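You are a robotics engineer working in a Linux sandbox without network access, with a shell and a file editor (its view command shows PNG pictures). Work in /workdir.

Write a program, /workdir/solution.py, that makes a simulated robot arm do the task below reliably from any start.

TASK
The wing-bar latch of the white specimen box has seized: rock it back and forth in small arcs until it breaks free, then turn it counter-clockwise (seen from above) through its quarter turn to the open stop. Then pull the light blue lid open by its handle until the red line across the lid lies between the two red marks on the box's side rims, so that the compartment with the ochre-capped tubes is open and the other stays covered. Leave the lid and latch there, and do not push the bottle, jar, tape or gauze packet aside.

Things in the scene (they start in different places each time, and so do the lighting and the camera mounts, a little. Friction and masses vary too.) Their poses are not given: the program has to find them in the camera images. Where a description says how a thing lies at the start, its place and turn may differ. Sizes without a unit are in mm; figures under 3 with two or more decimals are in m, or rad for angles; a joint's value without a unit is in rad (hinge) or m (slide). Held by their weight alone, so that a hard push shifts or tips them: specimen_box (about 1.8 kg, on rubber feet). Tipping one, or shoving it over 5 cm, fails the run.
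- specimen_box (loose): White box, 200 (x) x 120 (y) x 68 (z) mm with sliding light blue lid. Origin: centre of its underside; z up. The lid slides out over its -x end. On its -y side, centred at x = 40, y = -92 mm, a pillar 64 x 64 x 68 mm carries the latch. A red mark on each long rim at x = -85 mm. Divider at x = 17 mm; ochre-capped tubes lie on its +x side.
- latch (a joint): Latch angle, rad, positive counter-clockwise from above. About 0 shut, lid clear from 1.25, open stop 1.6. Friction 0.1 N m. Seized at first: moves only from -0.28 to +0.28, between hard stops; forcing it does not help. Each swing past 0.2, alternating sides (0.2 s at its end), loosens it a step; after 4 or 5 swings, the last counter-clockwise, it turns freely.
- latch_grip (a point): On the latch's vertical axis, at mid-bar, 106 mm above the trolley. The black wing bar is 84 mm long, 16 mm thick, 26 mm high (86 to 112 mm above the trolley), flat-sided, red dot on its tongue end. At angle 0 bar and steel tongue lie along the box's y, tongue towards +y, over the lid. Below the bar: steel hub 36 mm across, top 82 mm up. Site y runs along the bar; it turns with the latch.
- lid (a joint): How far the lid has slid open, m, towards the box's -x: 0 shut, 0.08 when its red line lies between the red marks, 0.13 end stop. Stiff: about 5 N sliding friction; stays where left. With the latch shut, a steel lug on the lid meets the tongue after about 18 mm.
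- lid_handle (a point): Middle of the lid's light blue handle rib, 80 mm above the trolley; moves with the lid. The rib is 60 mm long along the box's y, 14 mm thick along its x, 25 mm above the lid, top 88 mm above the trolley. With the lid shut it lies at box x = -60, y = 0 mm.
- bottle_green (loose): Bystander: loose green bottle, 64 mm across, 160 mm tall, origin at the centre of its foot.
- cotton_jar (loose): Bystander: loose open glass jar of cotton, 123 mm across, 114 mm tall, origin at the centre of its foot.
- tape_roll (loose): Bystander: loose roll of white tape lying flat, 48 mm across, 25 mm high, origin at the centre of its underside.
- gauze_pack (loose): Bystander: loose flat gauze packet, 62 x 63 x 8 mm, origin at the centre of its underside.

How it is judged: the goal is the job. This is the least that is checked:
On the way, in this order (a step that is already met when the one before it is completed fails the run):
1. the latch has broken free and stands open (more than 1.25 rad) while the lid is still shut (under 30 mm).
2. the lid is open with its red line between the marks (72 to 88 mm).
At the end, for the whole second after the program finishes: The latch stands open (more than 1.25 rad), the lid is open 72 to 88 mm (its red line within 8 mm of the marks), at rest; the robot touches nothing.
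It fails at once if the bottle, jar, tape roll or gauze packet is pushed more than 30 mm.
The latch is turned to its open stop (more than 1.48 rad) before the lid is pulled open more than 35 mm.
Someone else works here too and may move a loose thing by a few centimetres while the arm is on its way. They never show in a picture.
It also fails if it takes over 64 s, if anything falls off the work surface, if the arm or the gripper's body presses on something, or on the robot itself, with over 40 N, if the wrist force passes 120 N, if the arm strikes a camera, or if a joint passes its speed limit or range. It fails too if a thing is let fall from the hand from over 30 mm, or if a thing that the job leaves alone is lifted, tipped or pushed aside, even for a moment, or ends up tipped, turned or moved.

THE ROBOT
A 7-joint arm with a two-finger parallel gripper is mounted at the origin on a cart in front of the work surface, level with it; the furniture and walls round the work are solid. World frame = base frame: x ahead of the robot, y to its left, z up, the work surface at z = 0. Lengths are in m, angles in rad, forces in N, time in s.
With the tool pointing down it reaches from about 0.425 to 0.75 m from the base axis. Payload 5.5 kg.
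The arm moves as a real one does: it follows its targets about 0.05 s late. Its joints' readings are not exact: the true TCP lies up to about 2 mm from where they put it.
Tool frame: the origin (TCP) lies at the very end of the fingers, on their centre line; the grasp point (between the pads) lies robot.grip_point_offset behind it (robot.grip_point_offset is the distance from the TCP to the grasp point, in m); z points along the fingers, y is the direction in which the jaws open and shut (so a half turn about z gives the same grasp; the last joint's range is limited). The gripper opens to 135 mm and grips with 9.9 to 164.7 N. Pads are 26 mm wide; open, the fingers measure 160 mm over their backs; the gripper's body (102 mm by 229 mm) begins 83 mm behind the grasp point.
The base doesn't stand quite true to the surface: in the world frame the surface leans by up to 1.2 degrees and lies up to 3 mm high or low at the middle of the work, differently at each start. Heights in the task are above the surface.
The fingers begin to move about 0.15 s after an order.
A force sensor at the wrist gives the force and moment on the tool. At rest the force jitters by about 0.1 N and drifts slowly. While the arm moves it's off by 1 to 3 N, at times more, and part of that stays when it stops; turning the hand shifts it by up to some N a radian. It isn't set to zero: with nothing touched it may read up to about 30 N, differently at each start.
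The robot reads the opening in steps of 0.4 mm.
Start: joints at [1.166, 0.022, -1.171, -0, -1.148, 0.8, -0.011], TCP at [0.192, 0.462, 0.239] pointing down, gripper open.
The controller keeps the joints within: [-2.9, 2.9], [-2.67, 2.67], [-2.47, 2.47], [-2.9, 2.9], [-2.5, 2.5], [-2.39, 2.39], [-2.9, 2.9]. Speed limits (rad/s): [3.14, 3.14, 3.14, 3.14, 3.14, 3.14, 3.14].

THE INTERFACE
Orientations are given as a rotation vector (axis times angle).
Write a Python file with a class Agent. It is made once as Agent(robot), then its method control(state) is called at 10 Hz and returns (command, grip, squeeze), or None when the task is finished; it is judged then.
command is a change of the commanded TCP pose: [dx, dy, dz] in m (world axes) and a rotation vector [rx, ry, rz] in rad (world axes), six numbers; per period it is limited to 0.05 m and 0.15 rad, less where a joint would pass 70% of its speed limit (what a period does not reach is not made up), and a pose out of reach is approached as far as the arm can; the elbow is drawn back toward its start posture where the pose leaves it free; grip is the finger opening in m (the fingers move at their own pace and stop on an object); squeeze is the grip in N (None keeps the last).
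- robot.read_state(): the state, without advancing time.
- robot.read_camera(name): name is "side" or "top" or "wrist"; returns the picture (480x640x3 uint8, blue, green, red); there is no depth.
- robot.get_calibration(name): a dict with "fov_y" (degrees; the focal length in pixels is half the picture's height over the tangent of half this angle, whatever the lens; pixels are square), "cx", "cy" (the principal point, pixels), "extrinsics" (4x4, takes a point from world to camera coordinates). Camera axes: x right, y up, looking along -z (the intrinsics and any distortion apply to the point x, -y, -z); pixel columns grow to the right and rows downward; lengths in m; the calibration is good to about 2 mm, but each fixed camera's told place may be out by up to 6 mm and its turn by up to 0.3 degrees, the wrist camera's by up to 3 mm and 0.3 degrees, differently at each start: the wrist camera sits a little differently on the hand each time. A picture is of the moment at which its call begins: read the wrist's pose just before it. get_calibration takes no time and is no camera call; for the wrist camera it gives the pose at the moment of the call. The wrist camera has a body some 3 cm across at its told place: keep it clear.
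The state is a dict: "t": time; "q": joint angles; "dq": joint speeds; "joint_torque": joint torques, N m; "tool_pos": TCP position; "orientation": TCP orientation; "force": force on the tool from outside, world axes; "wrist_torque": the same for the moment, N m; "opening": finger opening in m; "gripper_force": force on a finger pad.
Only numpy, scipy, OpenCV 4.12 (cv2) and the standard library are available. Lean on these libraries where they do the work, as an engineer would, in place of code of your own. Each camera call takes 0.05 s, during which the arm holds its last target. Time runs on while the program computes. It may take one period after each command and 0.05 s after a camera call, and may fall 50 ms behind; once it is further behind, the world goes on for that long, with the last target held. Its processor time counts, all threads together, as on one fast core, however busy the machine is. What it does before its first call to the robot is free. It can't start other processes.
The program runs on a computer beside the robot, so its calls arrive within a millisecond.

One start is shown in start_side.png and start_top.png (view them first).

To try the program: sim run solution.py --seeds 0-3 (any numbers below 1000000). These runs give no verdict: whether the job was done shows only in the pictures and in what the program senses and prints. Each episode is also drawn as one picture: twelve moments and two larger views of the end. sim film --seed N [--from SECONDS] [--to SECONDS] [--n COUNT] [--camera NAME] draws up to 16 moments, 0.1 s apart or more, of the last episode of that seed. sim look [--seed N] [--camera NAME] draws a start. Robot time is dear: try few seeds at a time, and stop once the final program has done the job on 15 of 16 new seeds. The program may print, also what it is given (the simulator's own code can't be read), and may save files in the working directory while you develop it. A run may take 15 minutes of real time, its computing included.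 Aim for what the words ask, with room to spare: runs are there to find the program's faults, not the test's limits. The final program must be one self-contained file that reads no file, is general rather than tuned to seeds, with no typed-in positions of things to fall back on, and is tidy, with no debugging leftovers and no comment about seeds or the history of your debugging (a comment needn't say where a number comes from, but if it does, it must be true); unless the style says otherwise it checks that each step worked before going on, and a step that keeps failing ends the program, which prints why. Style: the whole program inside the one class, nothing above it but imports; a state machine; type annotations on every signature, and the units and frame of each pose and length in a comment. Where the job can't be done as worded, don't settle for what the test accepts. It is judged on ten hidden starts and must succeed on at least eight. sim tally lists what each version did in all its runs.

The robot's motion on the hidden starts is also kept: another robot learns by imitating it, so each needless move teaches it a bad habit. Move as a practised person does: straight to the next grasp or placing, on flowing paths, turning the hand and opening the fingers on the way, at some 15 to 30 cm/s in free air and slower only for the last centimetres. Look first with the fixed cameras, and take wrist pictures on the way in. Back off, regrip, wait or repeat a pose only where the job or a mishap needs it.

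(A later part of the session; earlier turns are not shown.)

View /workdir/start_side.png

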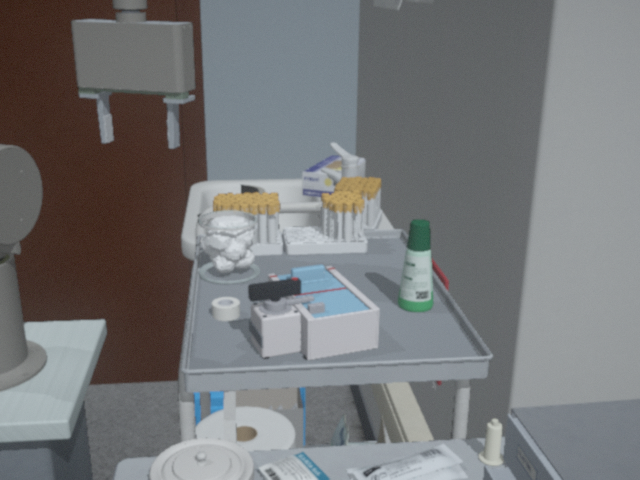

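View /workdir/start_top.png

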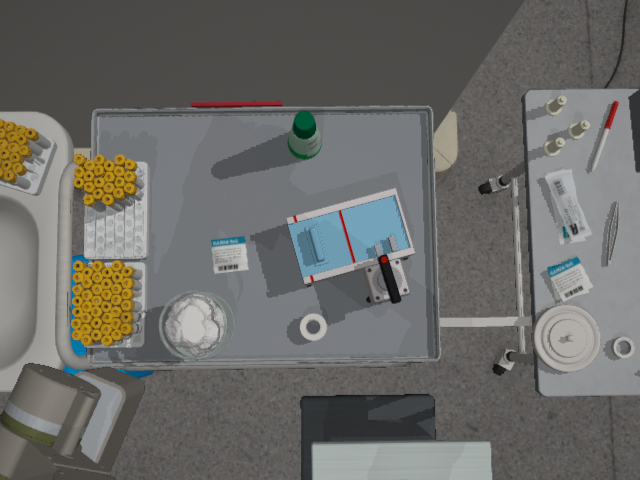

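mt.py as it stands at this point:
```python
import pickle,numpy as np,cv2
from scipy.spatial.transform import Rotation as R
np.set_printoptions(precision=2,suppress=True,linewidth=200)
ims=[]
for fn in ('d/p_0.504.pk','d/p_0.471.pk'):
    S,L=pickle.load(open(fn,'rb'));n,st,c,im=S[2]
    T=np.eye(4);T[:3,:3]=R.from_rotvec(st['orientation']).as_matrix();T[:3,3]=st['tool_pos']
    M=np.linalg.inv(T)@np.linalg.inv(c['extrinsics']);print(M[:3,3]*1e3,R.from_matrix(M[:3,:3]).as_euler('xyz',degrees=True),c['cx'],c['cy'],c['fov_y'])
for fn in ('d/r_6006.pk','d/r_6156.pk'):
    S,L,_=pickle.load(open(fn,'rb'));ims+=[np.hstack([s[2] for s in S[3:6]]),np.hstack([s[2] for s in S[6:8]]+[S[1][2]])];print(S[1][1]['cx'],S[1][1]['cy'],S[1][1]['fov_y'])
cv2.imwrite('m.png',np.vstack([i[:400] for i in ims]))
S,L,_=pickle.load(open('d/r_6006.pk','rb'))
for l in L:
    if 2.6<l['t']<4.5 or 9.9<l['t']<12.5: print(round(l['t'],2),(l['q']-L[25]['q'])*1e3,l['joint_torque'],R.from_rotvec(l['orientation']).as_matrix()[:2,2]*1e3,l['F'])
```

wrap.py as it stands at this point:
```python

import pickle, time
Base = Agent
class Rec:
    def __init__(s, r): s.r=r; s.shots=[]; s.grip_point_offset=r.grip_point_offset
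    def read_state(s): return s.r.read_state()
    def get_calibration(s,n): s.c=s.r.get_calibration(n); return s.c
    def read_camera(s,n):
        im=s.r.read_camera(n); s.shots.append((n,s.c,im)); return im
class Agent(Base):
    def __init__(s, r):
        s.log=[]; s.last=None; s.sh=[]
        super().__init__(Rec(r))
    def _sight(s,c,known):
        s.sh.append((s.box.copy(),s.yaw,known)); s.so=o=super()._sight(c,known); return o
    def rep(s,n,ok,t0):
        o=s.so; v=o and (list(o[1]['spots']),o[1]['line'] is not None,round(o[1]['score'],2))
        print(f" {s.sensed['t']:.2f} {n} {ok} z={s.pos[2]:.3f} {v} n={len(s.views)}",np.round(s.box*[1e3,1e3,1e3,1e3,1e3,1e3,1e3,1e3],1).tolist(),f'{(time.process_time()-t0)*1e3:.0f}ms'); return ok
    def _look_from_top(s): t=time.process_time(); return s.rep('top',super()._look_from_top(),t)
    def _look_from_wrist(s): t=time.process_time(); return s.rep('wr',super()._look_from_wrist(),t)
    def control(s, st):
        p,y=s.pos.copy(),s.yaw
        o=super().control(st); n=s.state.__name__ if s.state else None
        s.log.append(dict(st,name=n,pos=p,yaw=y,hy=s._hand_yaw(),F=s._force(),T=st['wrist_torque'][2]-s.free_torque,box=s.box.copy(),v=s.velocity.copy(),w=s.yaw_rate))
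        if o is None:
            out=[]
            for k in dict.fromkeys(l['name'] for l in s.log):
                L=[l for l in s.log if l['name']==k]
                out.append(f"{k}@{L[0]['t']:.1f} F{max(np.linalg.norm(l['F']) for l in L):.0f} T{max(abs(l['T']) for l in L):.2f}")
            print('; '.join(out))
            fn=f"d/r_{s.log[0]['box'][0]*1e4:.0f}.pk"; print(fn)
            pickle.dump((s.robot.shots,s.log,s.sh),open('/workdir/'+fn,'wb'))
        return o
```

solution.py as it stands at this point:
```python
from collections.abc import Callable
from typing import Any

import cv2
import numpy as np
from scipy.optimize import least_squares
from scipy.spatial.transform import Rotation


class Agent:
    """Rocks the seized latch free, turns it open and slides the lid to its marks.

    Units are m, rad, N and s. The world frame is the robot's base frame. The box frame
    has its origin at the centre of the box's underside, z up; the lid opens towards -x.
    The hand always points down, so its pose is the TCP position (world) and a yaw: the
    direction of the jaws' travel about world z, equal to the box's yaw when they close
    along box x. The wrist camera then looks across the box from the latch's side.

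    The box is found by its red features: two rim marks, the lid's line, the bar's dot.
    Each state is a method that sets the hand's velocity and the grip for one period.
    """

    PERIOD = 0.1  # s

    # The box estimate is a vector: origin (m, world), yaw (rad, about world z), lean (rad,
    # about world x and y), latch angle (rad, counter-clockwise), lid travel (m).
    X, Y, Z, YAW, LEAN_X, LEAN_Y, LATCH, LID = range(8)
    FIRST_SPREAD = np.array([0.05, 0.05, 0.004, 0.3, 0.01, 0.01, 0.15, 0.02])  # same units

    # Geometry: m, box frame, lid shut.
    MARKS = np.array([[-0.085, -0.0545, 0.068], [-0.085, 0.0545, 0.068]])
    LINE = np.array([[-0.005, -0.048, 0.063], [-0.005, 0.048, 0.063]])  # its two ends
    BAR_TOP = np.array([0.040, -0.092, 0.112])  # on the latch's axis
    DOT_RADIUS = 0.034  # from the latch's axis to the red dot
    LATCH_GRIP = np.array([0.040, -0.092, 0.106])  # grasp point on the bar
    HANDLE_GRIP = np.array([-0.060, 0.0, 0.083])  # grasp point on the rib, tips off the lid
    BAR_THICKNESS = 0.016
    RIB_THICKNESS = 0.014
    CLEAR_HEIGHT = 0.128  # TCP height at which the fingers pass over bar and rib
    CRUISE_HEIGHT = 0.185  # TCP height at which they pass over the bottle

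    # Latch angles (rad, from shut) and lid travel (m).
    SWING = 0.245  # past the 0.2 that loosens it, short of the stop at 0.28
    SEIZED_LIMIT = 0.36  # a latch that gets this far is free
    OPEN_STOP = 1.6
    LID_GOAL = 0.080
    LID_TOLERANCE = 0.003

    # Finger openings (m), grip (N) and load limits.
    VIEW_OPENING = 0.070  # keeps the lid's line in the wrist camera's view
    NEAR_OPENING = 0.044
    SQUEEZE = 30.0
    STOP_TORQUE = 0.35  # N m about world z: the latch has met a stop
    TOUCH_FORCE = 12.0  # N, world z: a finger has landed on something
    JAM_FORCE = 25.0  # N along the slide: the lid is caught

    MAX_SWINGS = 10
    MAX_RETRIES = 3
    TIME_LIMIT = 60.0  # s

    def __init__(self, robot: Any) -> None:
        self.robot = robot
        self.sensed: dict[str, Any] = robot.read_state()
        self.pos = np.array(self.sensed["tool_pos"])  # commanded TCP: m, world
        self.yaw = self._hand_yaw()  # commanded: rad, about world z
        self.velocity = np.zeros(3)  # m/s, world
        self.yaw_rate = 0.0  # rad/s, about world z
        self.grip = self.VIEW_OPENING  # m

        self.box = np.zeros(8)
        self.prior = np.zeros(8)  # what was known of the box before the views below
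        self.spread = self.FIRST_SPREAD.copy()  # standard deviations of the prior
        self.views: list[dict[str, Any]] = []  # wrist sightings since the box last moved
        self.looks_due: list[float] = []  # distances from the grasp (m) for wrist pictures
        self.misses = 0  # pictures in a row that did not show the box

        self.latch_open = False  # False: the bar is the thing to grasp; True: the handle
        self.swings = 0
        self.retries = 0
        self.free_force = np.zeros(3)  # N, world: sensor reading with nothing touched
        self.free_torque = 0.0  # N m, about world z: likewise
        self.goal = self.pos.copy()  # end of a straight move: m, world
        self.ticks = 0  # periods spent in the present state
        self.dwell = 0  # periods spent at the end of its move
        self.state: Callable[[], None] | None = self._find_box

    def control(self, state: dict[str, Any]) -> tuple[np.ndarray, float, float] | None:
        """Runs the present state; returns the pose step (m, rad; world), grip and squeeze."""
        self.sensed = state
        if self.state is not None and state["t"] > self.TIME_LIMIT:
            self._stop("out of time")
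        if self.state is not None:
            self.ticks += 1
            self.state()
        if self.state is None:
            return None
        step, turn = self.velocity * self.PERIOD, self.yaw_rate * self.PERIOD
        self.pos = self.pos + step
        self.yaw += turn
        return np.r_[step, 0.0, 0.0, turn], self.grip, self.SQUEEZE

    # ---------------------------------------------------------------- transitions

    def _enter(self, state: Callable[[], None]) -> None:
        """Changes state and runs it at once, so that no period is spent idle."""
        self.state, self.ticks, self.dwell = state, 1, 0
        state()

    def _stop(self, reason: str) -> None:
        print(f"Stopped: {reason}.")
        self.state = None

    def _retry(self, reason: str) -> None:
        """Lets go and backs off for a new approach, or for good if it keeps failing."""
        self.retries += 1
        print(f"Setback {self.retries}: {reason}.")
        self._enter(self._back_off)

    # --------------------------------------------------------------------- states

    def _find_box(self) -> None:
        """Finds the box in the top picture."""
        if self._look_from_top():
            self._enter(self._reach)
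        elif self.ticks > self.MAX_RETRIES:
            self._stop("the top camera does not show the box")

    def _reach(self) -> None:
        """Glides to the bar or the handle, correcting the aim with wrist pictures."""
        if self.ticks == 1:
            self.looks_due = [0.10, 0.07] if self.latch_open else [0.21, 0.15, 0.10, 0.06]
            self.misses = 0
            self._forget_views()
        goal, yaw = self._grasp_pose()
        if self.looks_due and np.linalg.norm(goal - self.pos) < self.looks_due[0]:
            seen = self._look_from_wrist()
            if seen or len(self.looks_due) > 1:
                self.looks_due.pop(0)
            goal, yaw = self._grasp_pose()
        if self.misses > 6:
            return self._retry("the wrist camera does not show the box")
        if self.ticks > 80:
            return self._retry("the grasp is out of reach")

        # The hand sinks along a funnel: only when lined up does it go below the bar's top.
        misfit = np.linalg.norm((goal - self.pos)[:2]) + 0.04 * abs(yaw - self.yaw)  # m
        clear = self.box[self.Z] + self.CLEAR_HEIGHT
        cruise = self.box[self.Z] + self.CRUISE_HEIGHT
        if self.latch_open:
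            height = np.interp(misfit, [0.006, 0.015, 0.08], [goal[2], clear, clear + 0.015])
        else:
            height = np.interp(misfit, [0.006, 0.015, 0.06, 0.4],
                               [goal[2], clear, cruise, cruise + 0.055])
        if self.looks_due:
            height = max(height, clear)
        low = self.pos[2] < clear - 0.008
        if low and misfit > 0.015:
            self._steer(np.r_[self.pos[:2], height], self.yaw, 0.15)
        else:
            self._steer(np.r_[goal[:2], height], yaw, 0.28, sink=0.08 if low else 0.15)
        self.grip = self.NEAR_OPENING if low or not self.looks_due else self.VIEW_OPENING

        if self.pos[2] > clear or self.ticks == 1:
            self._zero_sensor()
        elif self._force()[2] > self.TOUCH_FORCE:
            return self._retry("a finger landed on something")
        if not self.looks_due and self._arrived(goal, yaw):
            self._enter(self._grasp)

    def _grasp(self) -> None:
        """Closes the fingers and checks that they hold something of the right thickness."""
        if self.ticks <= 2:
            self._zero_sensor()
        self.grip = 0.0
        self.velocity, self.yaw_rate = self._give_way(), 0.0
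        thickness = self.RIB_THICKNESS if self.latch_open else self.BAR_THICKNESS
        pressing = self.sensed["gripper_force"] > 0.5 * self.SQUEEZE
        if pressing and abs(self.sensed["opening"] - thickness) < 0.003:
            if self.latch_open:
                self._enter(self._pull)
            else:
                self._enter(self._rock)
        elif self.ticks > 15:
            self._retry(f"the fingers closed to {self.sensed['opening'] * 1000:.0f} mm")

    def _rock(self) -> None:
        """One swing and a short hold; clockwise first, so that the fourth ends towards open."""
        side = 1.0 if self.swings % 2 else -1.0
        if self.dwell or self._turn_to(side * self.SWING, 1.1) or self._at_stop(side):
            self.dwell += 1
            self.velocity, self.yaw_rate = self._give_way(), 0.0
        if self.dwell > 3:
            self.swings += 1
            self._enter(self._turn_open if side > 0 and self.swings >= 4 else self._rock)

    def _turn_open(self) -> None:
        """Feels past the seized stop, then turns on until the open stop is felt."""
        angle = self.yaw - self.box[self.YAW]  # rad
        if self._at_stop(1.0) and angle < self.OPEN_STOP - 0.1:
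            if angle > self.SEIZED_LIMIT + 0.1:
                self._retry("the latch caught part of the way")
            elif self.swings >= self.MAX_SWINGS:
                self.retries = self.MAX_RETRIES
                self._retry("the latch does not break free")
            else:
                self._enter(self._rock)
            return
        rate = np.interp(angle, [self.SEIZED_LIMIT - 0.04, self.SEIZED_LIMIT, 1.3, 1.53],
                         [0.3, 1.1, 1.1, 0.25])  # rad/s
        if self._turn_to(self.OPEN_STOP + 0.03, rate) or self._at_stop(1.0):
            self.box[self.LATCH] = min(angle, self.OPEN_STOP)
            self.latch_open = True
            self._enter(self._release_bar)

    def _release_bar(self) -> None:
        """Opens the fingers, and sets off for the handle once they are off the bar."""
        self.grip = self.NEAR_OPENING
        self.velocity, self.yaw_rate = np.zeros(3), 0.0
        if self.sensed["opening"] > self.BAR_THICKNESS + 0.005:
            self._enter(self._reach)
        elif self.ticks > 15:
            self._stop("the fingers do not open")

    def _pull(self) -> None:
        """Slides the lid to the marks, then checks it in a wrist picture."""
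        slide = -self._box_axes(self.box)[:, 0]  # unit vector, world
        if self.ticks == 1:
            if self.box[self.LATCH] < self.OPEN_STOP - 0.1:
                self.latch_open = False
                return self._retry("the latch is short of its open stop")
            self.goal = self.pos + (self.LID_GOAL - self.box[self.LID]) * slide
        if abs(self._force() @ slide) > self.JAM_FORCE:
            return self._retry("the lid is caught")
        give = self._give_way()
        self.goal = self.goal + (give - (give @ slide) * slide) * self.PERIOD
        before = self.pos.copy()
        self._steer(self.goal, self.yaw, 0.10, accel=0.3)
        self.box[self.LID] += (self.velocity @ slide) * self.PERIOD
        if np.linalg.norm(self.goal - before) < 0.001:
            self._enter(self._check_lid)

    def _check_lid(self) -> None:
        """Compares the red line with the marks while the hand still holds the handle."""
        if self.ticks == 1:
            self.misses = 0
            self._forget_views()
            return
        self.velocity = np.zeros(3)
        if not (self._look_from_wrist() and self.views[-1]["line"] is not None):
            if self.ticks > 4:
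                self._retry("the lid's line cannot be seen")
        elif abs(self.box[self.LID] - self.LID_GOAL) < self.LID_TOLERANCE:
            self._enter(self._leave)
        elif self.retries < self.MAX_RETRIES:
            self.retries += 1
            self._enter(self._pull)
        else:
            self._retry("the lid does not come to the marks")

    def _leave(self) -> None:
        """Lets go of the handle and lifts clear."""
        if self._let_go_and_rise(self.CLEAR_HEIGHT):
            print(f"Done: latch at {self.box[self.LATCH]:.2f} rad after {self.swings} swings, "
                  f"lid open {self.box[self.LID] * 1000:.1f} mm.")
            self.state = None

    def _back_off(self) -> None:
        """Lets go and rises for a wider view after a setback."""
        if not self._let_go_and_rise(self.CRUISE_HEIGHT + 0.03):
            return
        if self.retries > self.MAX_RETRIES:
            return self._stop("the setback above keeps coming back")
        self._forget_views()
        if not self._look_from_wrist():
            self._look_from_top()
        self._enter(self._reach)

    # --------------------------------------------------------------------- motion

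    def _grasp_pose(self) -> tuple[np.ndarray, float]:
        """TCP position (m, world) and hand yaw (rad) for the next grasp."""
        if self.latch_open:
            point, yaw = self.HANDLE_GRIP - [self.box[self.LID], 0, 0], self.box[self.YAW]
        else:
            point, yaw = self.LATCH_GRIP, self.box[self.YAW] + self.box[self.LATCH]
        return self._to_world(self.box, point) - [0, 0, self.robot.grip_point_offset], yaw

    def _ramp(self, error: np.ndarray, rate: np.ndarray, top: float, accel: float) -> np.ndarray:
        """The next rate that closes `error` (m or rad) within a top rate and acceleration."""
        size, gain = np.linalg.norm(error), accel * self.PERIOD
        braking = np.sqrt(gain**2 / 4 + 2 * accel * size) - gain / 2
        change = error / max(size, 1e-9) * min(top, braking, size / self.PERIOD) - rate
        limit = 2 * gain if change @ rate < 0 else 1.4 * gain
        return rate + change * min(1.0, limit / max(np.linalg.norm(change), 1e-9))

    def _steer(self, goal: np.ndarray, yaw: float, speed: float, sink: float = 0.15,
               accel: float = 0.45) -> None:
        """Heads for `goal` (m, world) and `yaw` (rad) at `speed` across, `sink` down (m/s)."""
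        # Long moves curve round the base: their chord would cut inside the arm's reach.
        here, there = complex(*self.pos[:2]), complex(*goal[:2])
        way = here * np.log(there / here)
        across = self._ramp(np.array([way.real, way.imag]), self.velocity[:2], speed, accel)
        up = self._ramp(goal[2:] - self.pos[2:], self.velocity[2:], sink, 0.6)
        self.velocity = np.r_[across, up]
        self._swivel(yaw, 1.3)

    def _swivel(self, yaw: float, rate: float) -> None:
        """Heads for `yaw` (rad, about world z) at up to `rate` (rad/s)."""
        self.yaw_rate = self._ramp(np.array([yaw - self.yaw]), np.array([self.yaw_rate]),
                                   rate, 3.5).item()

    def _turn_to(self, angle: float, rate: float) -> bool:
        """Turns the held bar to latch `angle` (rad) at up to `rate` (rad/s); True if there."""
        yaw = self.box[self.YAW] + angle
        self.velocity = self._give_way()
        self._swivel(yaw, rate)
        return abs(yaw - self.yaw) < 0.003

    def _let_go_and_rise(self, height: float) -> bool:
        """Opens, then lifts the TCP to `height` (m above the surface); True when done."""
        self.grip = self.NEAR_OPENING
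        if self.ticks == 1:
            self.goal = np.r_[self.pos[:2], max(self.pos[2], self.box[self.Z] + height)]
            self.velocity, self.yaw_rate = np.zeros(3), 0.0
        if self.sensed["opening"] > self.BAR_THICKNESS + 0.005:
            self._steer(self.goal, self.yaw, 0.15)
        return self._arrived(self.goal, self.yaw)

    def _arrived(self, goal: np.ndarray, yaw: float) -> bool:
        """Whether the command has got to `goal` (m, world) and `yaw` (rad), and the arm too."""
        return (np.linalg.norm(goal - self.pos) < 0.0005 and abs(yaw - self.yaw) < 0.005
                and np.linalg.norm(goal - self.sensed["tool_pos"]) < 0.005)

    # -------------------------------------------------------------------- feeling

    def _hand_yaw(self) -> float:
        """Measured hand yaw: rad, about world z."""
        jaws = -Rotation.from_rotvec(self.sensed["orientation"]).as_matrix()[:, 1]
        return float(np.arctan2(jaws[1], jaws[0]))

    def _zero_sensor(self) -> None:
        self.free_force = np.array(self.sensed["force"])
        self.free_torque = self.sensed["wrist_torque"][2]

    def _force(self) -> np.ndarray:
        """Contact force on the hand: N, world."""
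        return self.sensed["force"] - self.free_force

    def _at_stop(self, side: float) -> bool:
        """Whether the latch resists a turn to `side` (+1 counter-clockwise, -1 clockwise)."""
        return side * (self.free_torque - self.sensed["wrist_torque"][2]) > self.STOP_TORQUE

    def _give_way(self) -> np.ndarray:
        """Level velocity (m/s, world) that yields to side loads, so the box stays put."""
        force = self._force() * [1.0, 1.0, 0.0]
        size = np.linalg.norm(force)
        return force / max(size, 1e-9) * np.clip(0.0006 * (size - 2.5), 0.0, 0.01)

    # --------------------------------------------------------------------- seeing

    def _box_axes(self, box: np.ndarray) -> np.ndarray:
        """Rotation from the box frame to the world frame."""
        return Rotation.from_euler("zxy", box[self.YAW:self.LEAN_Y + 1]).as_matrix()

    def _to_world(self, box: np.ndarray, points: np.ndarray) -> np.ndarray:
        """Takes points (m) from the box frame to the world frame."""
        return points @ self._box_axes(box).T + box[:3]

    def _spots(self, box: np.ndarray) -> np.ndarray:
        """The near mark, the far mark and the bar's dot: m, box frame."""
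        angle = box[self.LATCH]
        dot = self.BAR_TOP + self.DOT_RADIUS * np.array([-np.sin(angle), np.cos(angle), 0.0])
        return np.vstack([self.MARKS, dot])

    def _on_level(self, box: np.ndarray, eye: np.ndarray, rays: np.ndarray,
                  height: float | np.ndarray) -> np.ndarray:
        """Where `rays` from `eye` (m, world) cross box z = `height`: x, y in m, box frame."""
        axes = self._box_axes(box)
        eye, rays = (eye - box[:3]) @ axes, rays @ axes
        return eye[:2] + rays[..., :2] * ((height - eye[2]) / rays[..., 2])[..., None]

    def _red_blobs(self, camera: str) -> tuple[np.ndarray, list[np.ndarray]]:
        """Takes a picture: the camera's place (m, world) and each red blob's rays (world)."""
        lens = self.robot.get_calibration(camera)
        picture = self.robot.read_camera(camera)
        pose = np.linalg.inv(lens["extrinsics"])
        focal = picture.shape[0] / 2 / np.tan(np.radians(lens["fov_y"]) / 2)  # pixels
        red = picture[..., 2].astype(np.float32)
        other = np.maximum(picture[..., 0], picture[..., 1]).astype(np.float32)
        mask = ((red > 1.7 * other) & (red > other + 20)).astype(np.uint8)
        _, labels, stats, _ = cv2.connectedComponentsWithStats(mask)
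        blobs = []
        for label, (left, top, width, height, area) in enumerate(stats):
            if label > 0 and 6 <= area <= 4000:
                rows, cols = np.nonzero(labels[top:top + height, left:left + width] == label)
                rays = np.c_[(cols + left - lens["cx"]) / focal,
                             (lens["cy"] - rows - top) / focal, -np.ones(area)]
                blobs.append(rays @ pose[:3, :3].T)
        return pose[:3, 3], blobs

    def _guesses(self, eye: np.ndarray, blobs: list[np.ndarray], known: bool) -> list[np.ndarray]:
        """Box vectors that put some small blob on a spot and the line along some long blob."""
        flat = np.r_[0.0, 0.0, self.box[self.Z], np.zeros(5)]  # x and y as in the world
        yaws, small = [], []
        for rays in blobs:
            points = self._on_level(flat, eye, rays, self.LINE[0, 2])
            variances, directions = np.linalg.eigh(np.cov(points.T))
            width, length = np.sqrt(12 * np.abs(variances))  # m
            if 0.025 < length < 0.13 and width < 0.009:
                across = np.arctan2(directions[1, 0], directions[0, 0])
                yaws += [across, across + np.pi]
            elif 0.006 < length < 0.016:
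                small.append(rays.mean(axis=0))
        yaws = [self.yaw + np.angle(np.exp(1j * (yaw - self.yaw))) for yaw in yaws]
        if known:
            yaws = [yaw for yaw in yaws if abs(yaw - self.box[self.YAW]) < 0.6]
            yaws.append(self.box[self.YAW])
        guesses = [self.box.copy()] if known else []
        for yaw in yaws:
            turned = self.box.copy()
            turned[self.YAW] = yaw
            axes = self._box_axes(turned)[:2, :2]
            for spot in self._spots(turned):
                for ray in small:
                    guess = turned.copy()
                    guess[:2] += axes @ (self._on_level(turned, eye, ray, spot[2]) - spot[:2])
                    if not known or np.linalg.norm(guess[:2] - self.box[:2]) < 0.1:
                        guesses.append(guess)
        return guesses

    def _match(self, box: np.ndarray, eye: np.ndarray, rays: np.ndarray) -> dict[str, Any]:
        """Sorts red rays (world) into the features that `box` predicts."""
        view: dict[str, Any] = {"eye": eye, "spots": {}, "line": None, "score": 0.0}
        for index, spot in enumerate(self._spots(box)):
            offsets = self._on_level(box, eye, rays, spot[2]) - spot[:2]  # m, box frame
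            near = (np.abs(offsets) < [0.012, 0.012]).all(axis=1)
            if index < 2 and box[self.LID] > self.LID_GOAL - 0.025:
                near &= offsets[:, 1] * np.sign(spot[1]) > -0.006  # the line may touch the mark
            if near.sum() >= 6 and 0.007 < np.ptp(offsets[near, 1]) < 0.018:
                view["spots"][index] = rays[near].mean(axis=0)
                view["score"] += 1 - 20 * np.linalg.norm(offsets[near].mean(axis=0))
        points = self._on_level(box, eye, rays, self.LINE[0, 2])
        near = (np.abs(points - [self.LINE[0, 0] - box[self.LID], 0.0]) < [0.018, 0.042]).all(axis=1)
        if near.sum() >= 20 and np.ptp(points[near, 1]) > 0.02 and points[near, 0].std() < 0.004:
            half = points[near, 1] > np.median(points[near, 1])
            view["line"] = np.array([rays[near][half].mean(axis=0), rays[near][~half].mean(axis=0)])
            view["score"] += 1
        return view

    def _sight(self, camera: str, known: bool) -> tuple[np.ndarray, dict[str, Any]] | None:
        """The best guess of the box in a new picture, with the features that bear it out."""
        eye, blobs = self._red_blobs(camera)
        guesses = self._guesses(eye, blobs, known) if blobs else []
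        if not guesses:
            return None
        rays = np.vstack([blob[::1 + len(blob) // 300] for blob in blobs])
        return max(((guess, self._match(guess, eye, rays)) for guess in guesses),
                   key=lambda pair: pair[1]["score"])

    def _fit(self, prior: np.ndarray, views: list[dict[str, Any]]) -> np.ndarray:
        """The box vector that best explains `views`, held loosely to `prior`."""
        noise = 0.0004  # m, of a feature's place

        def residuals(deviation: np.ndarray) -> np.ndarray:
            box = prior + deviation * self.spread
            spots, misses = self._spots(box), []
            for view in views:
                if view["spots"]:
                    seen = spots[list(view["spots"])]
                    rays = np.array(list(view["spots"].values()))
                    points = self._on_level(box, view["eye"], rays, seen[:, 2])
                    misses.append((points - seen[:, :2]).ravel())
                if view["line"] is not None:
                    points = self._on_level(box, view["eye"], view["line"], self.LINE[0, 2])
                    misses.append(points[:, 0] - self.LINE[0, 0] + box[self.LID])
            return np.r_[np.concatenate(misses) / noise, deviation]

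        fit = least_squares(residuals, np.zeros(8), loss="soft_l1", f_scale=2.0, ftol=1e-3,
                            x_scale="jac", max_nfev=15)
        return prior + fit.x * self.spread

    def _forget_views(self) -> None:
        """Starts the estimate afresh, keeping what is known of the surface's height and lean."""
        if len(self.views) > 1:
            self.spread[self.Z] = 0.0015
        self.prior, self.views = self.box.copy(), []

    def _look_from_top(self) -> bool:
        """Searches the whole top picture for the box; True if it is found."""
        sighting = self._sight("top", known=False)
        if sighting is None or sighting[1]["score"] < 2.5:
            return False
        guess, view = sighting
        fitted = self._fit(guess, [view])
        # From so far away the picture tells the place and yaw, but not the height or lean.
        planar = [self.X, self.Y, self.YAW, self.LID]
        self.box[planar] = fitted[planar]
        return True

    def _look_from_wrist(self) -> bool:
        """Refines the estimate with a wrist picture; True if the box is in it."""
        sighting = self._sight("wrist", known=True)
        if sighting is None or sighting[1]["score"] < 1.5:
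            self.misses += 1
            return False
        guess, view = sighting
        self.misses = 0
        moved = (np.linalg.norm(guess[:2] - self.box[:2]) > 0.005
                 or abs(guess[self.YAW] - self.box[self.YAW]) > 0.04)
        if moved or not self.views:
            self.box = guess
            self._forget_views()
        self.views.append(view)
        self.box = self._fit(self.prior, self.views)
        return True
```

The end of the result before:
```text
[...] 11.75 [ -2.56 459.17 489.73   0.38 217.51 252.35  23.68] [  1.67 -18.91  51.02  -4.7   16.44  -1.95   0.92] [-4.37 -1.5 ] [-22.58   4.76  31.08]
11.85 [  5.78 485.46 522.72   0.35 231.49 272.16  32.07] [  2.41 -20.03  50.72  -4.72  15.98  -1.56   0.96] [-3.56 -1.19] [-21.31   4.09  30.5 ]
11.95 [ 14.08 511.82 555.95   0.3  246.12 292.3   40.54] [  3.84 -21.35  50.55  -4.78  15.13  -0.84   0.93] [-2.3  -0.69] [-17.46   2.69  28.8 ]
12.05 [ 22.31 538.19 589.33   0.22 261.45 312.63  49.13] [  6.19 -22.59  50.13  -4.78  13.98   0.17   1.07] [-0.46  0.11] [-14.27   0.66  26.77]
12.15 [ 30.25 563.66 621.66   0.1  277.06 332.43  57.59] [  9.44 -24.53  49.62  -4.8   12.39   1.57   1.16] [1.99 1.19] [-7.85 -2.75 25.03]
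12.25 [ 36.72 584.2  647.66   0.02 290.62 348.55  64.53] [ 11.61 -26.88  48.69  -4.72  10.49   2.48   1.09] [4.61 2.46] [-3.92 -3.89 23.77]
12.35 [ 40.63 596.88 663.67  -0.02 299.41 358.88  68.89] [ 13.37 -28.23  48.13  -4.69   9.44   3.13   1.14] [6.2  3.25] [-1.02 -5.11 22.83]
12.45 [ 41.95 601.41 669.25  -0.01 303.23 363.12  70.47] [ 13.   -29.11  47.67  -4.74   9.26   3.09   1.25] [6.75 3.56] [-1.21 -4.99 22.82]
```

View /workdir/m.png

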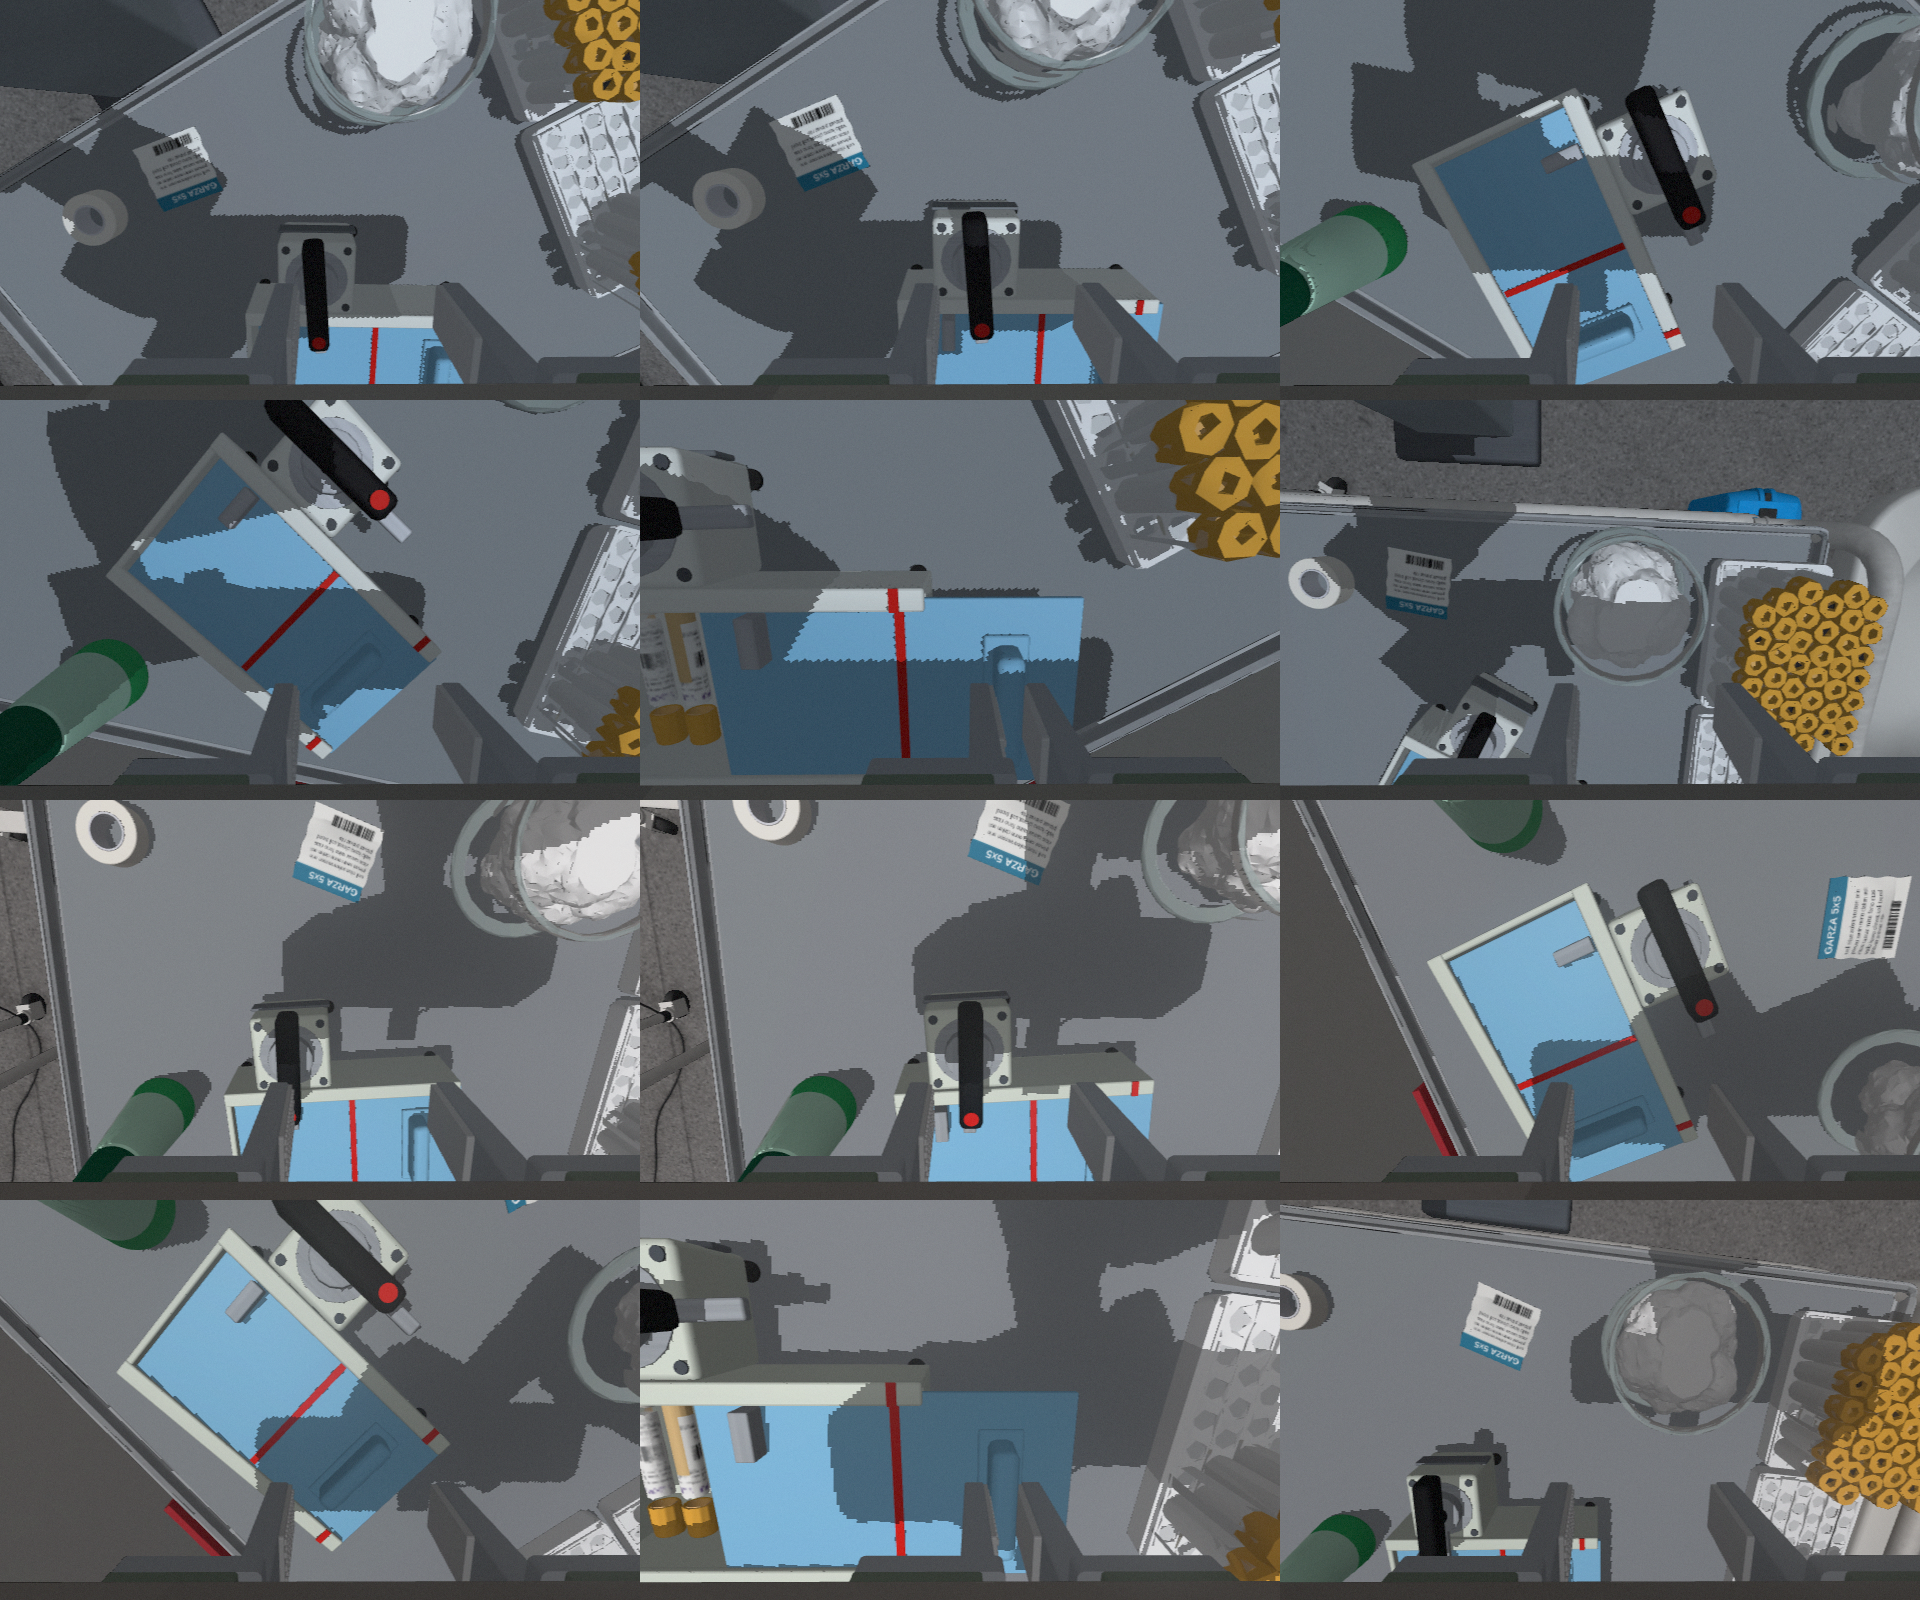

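```bash
cd /workdir; cat > wall.py <<'E'
import pickle,numpy as np,probe
from scipy.spatial.transform import Rotation as R
S,L,_=pickle.load(open('d/r_6156.pk','rb'))
class Rb:
    t=0
    def read_state(s):return L[0]
    def get_calibration(s,n):return S[0][1]
    def read_camera(s,n):s.t+=.05;return S[0][2]
r=Rb();a=probe.Agent(r)
while r.t<3.1:
    a.control(L[0]);r.t+=.1
    if r.t>2.6:print(round(r.t,2),a.p,a.y,a.p[0]+abs(np.cos(a.y))*.051+abs(np.sin(a.y))*.1145)
E
python3 wall.py
python3 - <<'E'
import re
s=open('/workdir/solution.py').read()
def rep(a,b):
    global s
    assert s.count(a)==1,(s.count(a),a)
    s=s.replace(a,b)
def meth(name,new):
    global s
    m=re.search(r'    def '+name+r'\(.*?(?=\n    def |\n    # -----|\Z)',s,re.S);assert m,name
    s=s[:m.start()]+new.strip('\n')+'\n'+s[m.end():]
rep("FIRST_SPREAD = np.array([0.05, 0.05, 0.004, 0.3, 0.01, 0.01, 0.15, 0.02])  # same units",
    "SPREAD = np.array([0.05, 0.05, 0.004, 0.3, 0.008, 0.008, 0.15, 0.02])  # of a prior guess")
rep("        self.spread = self.FIRST_SPREAD.copy()  # standard deviations of the prior\n","")
s=s.replace("self.spread","self.SPREAD")
rep("VIEW_OPENING = 0.070  # keeps the lid's line in the wrist camera's view","VIEW_OPENING = 0.060  # the wrist camera sees line and near mark either side of a finger")
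rep("    SQUEEZE = 30.0\n","    BAR_SQUEEZE = 30.0\n    RIB_SQUEEZE = 12.0  # light, so that the pads slip before they can tip the box\n")
rep("        self.grip = self.VIEW_OPENING  # m\n","        self.grip = self.VIEW_OPENING  # m\n        self.squeeze = self.BAR_SQUEEZE  # N\n")
rep("self.grip, self.SQUEEZE","self.grip, self.squeeze")
rep("LID_TOLERANCE = 0.003","LID_TOLERANCE = 0.004")
rep("self.misses = 0  # pictures in a row that did not show the box","self.misses = 0  # tries at the last of those pictures that did not show the box")
meth('_reach','''
    def _reach(self) -> None:
        """Glides to the bar or the handle, correcting the aim with wrist pictures."""
        if self.ticks == 1:
            self.looks_due = [0.13, 0.075] if self.latch_open else [0.17, 0.10, 0.06]
            self.misses = 0
            self._forget_views()
        goal, yaw = self._grasp_pose()
        to_go = self._misfit(goal, yaw) + self.pos[2] - goal[2]  # m
        if self.looks_due and to_go < self.looks_due[0]:
            if self._look_from_wrist() or len(self.looks_due) > 1:
                self.looks_due.pop(0)
            else:
                self.misses += 1
            goal, yaw = self._grasp_pose()
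        misfit = self._misfit(goal, yaw)
        if misfit > 0.03 and not self.looks_due:
            self.looks_due = [0.06]  # the box has been moved: look again once over it
        if self.misses > 2:
            return self._retry("the wrist camera does not show the box")
        if self.ticks > 80:
            return self._retry("the grasp is out of reach")

        # The hand sinks along a funnel: only when lined up does it go below the bar's top.
        clear = self.box[self.Z] + self.CLEAR_HEIGHT
        cruise = self.box[self.Z] + self.CRUISE_HEIGHT
        if self.latch_open:
            height = np.interp(misfit, [0.008, 0.02, 0.08], [goal[2], clear, clear + 0.015])
        else:
            height = np.interp(misfit, [0.006, 0.015, 0.06, 0.4],
                               [goal[2], clear, cruise, cruise + 0.055])
        if self.looks_due:
            height = max(height, clear)
        low = self.sensed["tool_pos"][2] < clear - 0.012
        if low and misfit > 0.02:
            self._steer(np.r_[self.pos[:2], height], self.yaw, 0.15)
        else:
            self._steer(np.r_[goal[:2], height], yaw, 0.28, sink=0.08 if low else 0.15)
        if not self.looks_due:
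            self.grip = self.NEAR_OPENING
        else:
            self.grip = self.VIEW_OPENING

        if self.velocity[2] > 0 or self.pos[2] > clear:
            self._zero_sensor()
        elif self._force()[2] > self.TOUCH_FORCE:
            return self._retry("a finger landed on something")
        if not self.looks_due and misfit < 0.002 and self.sensed["tool_pos"][2] < goal[2] + 0.012:
            self.state, self.ticks = self._grasp, 0
''')
meth('_grasp','''
    def _grasp(self) -> None:
        """Closes the fingers and checks that they hold something of the right thickness."""
        self.grip = 0.0
        self.squeeze = self.RIB_SQUEEZE if self.latch_open else self.BAR_SQUEEZE
        if self.sensed["opening"] > self.NEAR_OPENING - 0.010:
            # The fingers are slow to start: the hand settles meanwhile.
            if self._force()[2] > self.TOUCH_FORCE:
                return self._retry("a finger landed on something")
            self._steer(*self._grasp_pose(), 0.08, sink=0.08)
            self._zero_sensor()
        else:
            self.velocity, self.yaw_rate = self._give_way(), 0.0
        thickness = self.RIB_THICKNESS if self.latch_open else self.BAR_THICKNESS
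        pressing = self.sensed["gripper_force"] > 0.5 * self.squeeze
        if pressing and abs(self.sensed["opening"] - thickness) < 0.003:
            self._enter(self._pull if self.latch_open else self._rock)
        elif self.ticks > 15:
            self._retry(f"the fingers closed to {self.sensed['opening'] * 1000:.0f} mm")
''')
rep("self._turn_to(side * self.SWING, 1.1) or self._at_stop(side):","self._turn_to(side * self.SWING, 1.1):")
rep("self.OPEN_STOP + 0.03, rate","self.OPEN_STOP + 0.015, rate")
rep("        self.grip = self.NEAR_OPENING\n        self.velocity, self.yaw_rate = np.zeros(3), 0.0\n        if self.sensed[\"opening\"] > self.BAR_THICKNESS + 0.005:\n            self._enter",
    "        self.grip = self.VIEW_OPENING\n        self.velocity, self.yaw_rate = np.zeros(3), 0.0\n        if self.sensed[\"opening\"] > self.BAR_THICKNESS + 0.003:\n            self._enter")
rep("if self.sensed[\"opening\"] > self.BAR_THICKNESS + 0.005:\n            self._steer","if self.sensed[\"opening\"] > self.BAR_THICKNESS + 0.003:\n            self._steer")
rep("        slide = -self._box_axes(self.box)[:, 0]  # unit vector, world\n","        slide = -np.array([np.cos(self.box[self.YAW]), np.sin(self.box[self.YAW]), 0.0])  # world\n")
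rep("""        if self.ticks == 1:
            self.misses = 0
            self._forget_views()
            return
""","""        if self.ticks == 1:
            return self._forget_views()
""")
rep("    def _ramp(",'''    def _misfit(self, goal: np.ndarray, yaw: float) -> float:
        """How far (m) the fingers are, seen from above, from `goal` (m, world), `yaw` (rad)."""
        return float(np.linalg.norm((goal - self.pos)[:2]) + 0.04 * abs(yaw - self.yaw))

    def _ramp(''')
rep("self._swivel(yaw, 1.3)","self._swivel(yaw, 1.4)")
meth('_give_way','''
    def _give_way(self) -> np.ndarray:
        """Velocity (m/s, world) that yields to loads, so that the box is not shoved or lifted."""
        force = self._force() - [0.0, 0.0, 3.0]  # N: a light downward press is kept
        size = np.linalg.norm(force)
        return force / max(size, 1e-9) * np.clip(0.001 * (size - 4.5), 0.0, 0.02)
''')
meth('_red_blobs','''
    def _shoot(self, camera: str) -> dict[str, Any]:
        """Takes a picture, with its camera's place (m, world) and world ray to pixel matrix."""
        lens = self.robot.get_calibration(camera)
        picture = self.robot.read_camera(camera)
        pose = np.linalg.inv(lens["extrinsics"])
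        focal = picture.shape[0] / 2 / np.tan(np.radians(lens["fov_y"]) / 2)  # pixels
        intrinsics = np.array([[focal, 0, -lens["cx"]], [0, -focal, -lens["cy"]], [0, 0, -1]])
        return {"picture": picture, "eye": pose[:3, 3], "to_pixel": intrinsics @ pose[:3, :3].T}

    def _red_blobs(self, shot: dict[str, Any]) -> list[np.ndarray]:
        """The rays (world) through the pixels of each red blob in a picture."""
        blue, green, red = cv2.split(shot["picture"].astype(np.float32))
        other = np.maximum(blue, green)
        mask = ((red > 1.7 * other) & (red > other + 20)).astype(np.uint8)
        _, labels, stats, _ = cv2.connectedComponentsWithStats(mask)
        to_ray = np.linalg.inv(shot["to_pixel"])
        blobs = []
        for label, (left, top, width, height, area) in enumerate(stats):
            if label > 0 and 6 <= area <= 4000:
                rows, cols = np.nonzero(labels[top:top + height, left:left + width] == label)
                blobs.append(np.c_[cols + left, rows + top, np.ones(area)] @ to_ray.T)
        return blobs

    def _bar_heading(self, box: np.ndarray, shot: dict[str, Any], dot: np.ndarray) -> float | None:
        """Box yaw plus latch angle (rad): the direction in which the bar's edges are sharpest.

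        `dot` is the ray (world) to the bar's red dot. None if no direction stands out.
        """
        pivot = np.r_[self._on_level(box, shot["eye"], dot, self.BAR_TOP[2]), self.BAR_TOP[2]]
        across, along = np.meshgrid(np.arange(-0.014, 0.0141, 0.0005),
                                    np.arange(-0.066, -0.009, 0.002))  # m, from the dot
        angles = box[self.LATCH] + np.arange(-0.2, 0.201, 0.008)  # rad
        grid = np.exp(1j * angles)[:, None, None] * (across + 1j * along)
        points = pivot + np.stack([grid.real, grid.imag, np.zeros(grid.shape)], axis=-1)
        pixels = (self._to_world(box, points.reshape(-1, 3)) - shot["eye"]) @ shot["to_pixel"].T
        pixels = (pixels[:, :2] / pixels[:, 2:]).reshape(-1, across.shape[1], 2)
        if pixels.min() < 0 or (pixels.max(axis=(0, 1)) > shot["picture"].shape[1::-1]).any():
            return None
        grey = cv2.cvtColor(shot["picture"], cv2.COLOR_BGR2GRAY)
        patches = cv2.remap(grey, pixels.astype(np.float32), None, cv2.INTER_LINEAR)
        profiles = np.log(patches + 10.0).reshape(grid.shape).mean(axis=1)
        sharpness = (np.diff(profiles, axis=1) ** 2).sum(axis=1)
        weights = np.maximum(sharpness - 0.8 * sharpness.max(), 0.0)
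        if weights[0] > 0 or weights[-1] > 0 or sharpness.max() < 1.5 * np.median(sharpness):
            return None
        return float(box[self.YAW] + np.average(angles, weights=weights))
''')
meth('_sight','''
    def _sight(self, shot: dict[str, Any], known: bool) -> tuple[np.ndarray, dict[str, Any]]:
        """The best guess of the box in a picture, with the features that bear it out."""
        blobs = self._red_blobs(shot)
        rays = np.vstack([np.empty((0, 3))] + [blob[::1 + len(blob) // 300] for blob in blobs])
        return max(((guess, self._match(guess, shot["eye"], rays))
                    for guess in self._guesses(shot["eye"], blobs, known)),
                   key=lambda pair: pair[1]["score"])
''')
rep("guesses = [self.box.copy()] if known else []","guesses = [self.box.copy()]")
rep('"line": None, "score": 0.0}','"line": None, "bar": None, "score": 0.0}')
rep("""        noise = 0.0004  # m, of a feature's place
""","")
rep("misses.append((points - seen[:, :2]).ravel())","errors.append((points - seen[:, :2]).ravel() / 0.0004)")
rep("""misses.append(points[:, 0] - self.LINE[0, 0] + box[self.LID])
            return np.r_[np.concatenate(misses) / noise, deviation]""","""errors.append((points[:, 0] - self.LINE[0, 0] + box[self.LID]) / 0.0004)
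                if view["bar"] is not None:
                    errors.append([(box[self.YAW] + box[self.LATCH] - view["bar"]) / 0.008])
            return np.concatenate(errors)""")
rep("spots, misses = self._spots(box), []","spots = self._spots(box)\n            errors = [deviation]  # each in units of its expected size")
meth('_forget_views','''
    def _forget_views(self) -> None:
        """Starts the fit afresh from the present estimate, as the box may have moved."""
        self.prior, self.views = self.box.copy(), []
        self.prior[[self.LEAN_X, self.LEAN_Y]] = 0.0
''')
rep("""        sighting = self._sight("top", known=False)
        if sighting is None or sighting[1]["score"] < 2.5:
            return False
        guess, view = sighting
""","""        guess, view = self._sight(self._shoot("top"), known=False)
        if view["score"] < 2.5:
            return False
""")
rep("""        sighting = self._sight("wrist", known=True)
        if sighting is None or sighting[1]["score"] < 1.5:
            self.misses += 1
            return False
        guess, view = sighting
        self.misses = 0
""","""        shot = self._shoot("wrist")
        guess, view = self._sight(shot, known=True)
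        if view["score"] < 1.5:
            return False
        if self.DOT in view["spots"]:
            view["bar"] = self._bar_heading(guess, shot, view["spots"][self.DOT])
""")
rep("    # Geometry: m","    NEAR_MARK, FAR_MARK, DOT = range(3)  # the small red features (\"spots\")\n\n    # Geometry: m")
rep("if index < 2 and","if index != self.DOT and")
open('/workdir/solution.py','w').write(s)
E
sed -i "s/round(o\[1\]\['score'\],2))/float(round(o[1]['score'],2)),o[1]['bar'] and round(o[1]['bar']-float(s.box[3]),3))/" wrap.py
cat > off.py <<'E'
import pickle,glob,numpy as np,time
from solution import Agent
np.set_printoptions(precision=1,suppress=True,linewidth=200)
class R:
    grip_point_offset=.0115
    def read_state(s):return s.s[1]
    def get_calibration(s,n):return s.s[2]
    def read_camera(s,n):return s.s[3]
for fn in glob.glob('d/p_*'):
    S,L=pickle.load(open(fn,'rb'));r=R();r.s=S[0];a=Agent(r);t=time.time();print(a._look_from_top(),a.box*1e3,a.yaw,time.time()-t);b=a.box.copy()
    for s in S[5:-1]:
        a.box=b.copy();a._forget_views()
        r.s=s;t=time.time();ok=a._look_from_wrist();print(ok,a.views and (list(a.views[-1]['spots']),a.views[-1]['bar']),a.box*1e3,a._grasp_pose()[0]*1e3,round(time.time()-t,3))
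E
python3 off.py
```

```text
474 0.0 0.0
21 0.088008116750982 -0.006053621127222606
135 0.13372133283985907 0.07637335886039669
37 0.17853698065174653 0.13413527736595923
18 0.19601993853698135 0.006676122100521405
2.65 [0.6293484  0.42590569 0.2224773 ] -4.332500849193862 0.754596900207087
2.75 [0.64755199 0.4169224  0.22186795] -4.425688691228188 0.7718005816234355
2.9 [0.66353869 0.40848915 0.22133045] -4.507889320446239 0.7860097643679506
3.0 [0.67708894 0.40093177 0.22087278] -4.577881935423985 0.7973939202048062
3.1 [0.6879919  0.39457119 0.22050291] -4.634445734737397 0.8061153523361927
True [  600.5   226.1     0.  -2090.9     0.      0.      0.      6.7] -0.3937733325099113 0.022440195083618164
True ([2], -1.9993587607081462) [  602.4   226.7     0.  -2080.7     0.      0.     81.1     9.1] [502.6 236.7  94.5] 0.016
False [] [  600.5   226.1     0.  -2090.9     0.      0.      0.      6.7] [500.8 237.1  94.5] 0.003
False [] [  600.5   226.1     0.  -2090.9     0.      0.      0.      6.7] [500.8 237.1  94.5] 0.003
True ([0, 2], -1.998846044515828) [  597.4   226.1     5.2 -2083.1     4.7    -2.9    82.3     7.7] [497.3 235.8  99.4] 0.017
True ([0, 2], -1.9986509731503868) [  597.5   226.      5.1 -2083.8     4.8    -4.4    83.2     7.8] [497.2 235.8  99.2] 0.016
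True ([0, 2], -1.9982334085753244) [  597.    225.9     5.6 -2086.7     4.9    -3.2    86.5     8.1] [496.9 236.   99.8] 0.017
True ([0, 2], -1.998403884832414) [  597.6   226.1     5.2 -2084.8     5.     -4.7    84.7     8.1] [497.3 236.   99.2] 0.017
True ([0, 2], -2.0001362227531274) [  597.    226.4     5.4 -2085.2     4.4    -2.1    83.4     7.8] [497.  236.3  99.7] 0.017
True ([0, 2], -1.9997335901157502) [  597.4   226.5     5.1 -2082.8     4.6    -3.1    81.5     7.6] [497.3 236.2  99.3] 0.016
True ([0, 2], -1.9988397278001984) [  597.1   226.3     5.5 -2085.2     4.2    -2.4    84.8     7.8] [497.1 236.3  99.8] 0.016
True ([0, 1, 2], -1.9991962373980985) [  598.2   226.9     3.5 -2077.2     9.5    -2.4    73.4     7.1] [498.1 235.5  97.9] 0.017
True ([0, 1, 2], -1.9985342986300085) [  597.9   226.1     4.9 -2076.8     3.     -1.9    74.8     7.3] [497.8 235.4  99.3] 0.019
True ([0, 1, 2], -1.9965024349502112) [  597.9   226.      5.  -2078.      2.4    -1.8    78.2     7.5] [497.9 235.5  99.4] 0.019
True ([0, 1, 2], -1.9938601171524732) [  597.9   226.2     5.3 -2076.7     2.3    -2.1    80.      7.4] [497.8 235.5  99.6] 0.018
True ([0, 1, 2], -1.9959926804222599) [  597.7   226.3     4.8 -2077.2     2.8    -0.2    77.7     7.3] [497.9 235.6  99.3] 0.018
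True [  567.3   171.7     0.  -1663.6     0.      0.      0.      3.2] -0.3937643962539994 0.013561487197875977
True ([0, 1, 2], None) [  564.8   173.8    -1.7 -1659.1    12.1    -7.8   -49.5     3.4] [468.8 140.8  91.6] 0.015
True ([2], -1.6824042887560682) [  562.3   172.2     0.  -1653.4     0.      0.    -28.9     4. ] [467.4 139.9  94.5] 0.017
True ([0, 2], -1.6799013687045357) [  562.9   171.1     2.4 -1664.9     5.4    -3.6   -16.1     4.6] [467.2 139.3  96.4] 0.018
True ([0, 2], -1.6777577704716424) [  562.6   170.6     3.1 -1664.9     5.3    -3.    -14.1     4.7] [466.9 138.9  97.2] 0.018
True ([0, 2], -1.6781390080256013) [  562.5   170.7     3.1 -1664.5     5.3    -3.    -14.9     4.8] [466.8 138.9  97.1] 0.019
True ([0, 2], -1.678444108527142) [  562.4   170.6     2.9 -1665.1     5.5    -3.4   -14.5     4.8] [466.7 138.9  96.9] 0.019
True ([0, 2], -1.6775204019430199) [  562.1   170.4     2.9 -1666.3     5.4    -3.    -12.2     5. ] [466.3 138.8  97. ] 0.021
True ([0, 2], -1.6782721033439227) [  561.6   169.9     3.4 -1670.      4.8    -1.8    -9.4     5.1] [465.9 138.7  97.6] 0.019
True ([0, 2], -1.6780192031310377) [  562.    170.3     3.1 -1667.5     5.9    -3.3   -11.6     4.7] [466.2 138.8  97.1] 0.019
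True ([0, 2], -1.6776829102848554) [  562.1   170.3     3.4 -1668.4     4.1    -1.3   -10.3     4.8] [466.5 139.1  97.6] 0.019
True ([0, 2], -1.6768587010692764) [  563.6   171.3     2.3 -1663.9     3.1    -2.6   -13.7     4.6] [468.  139.7  96.5] 0.018
True ([0, 1, 2], -1.691439308934125) [  564.5   172.1     0.2 -1654.2     2.6    -4.2   -39.4     3.8] [469.  139.7  94.2] 0.019
True ([0, 1, 2], -1.7027727901991903) [  564.5   172.     -0.4 -1655.      1.7    -4.6   -49.4     3.6] [468.9 139.7  93.6] 0.018
True ([0, 1, 2], -1.678327739657084) [  564.2   171.8     1.  -1655.2     1.9    -5.8   -24.5     4. ] [468.6 139.5  94.8] 0.018
True ([0, 1, 2], -1.6788336676961224) [  564.    171.7     0.7 -1654.9     1.7    -3.7   -25.9     3.9] [468.6 139.4  94.8] 0.018
```

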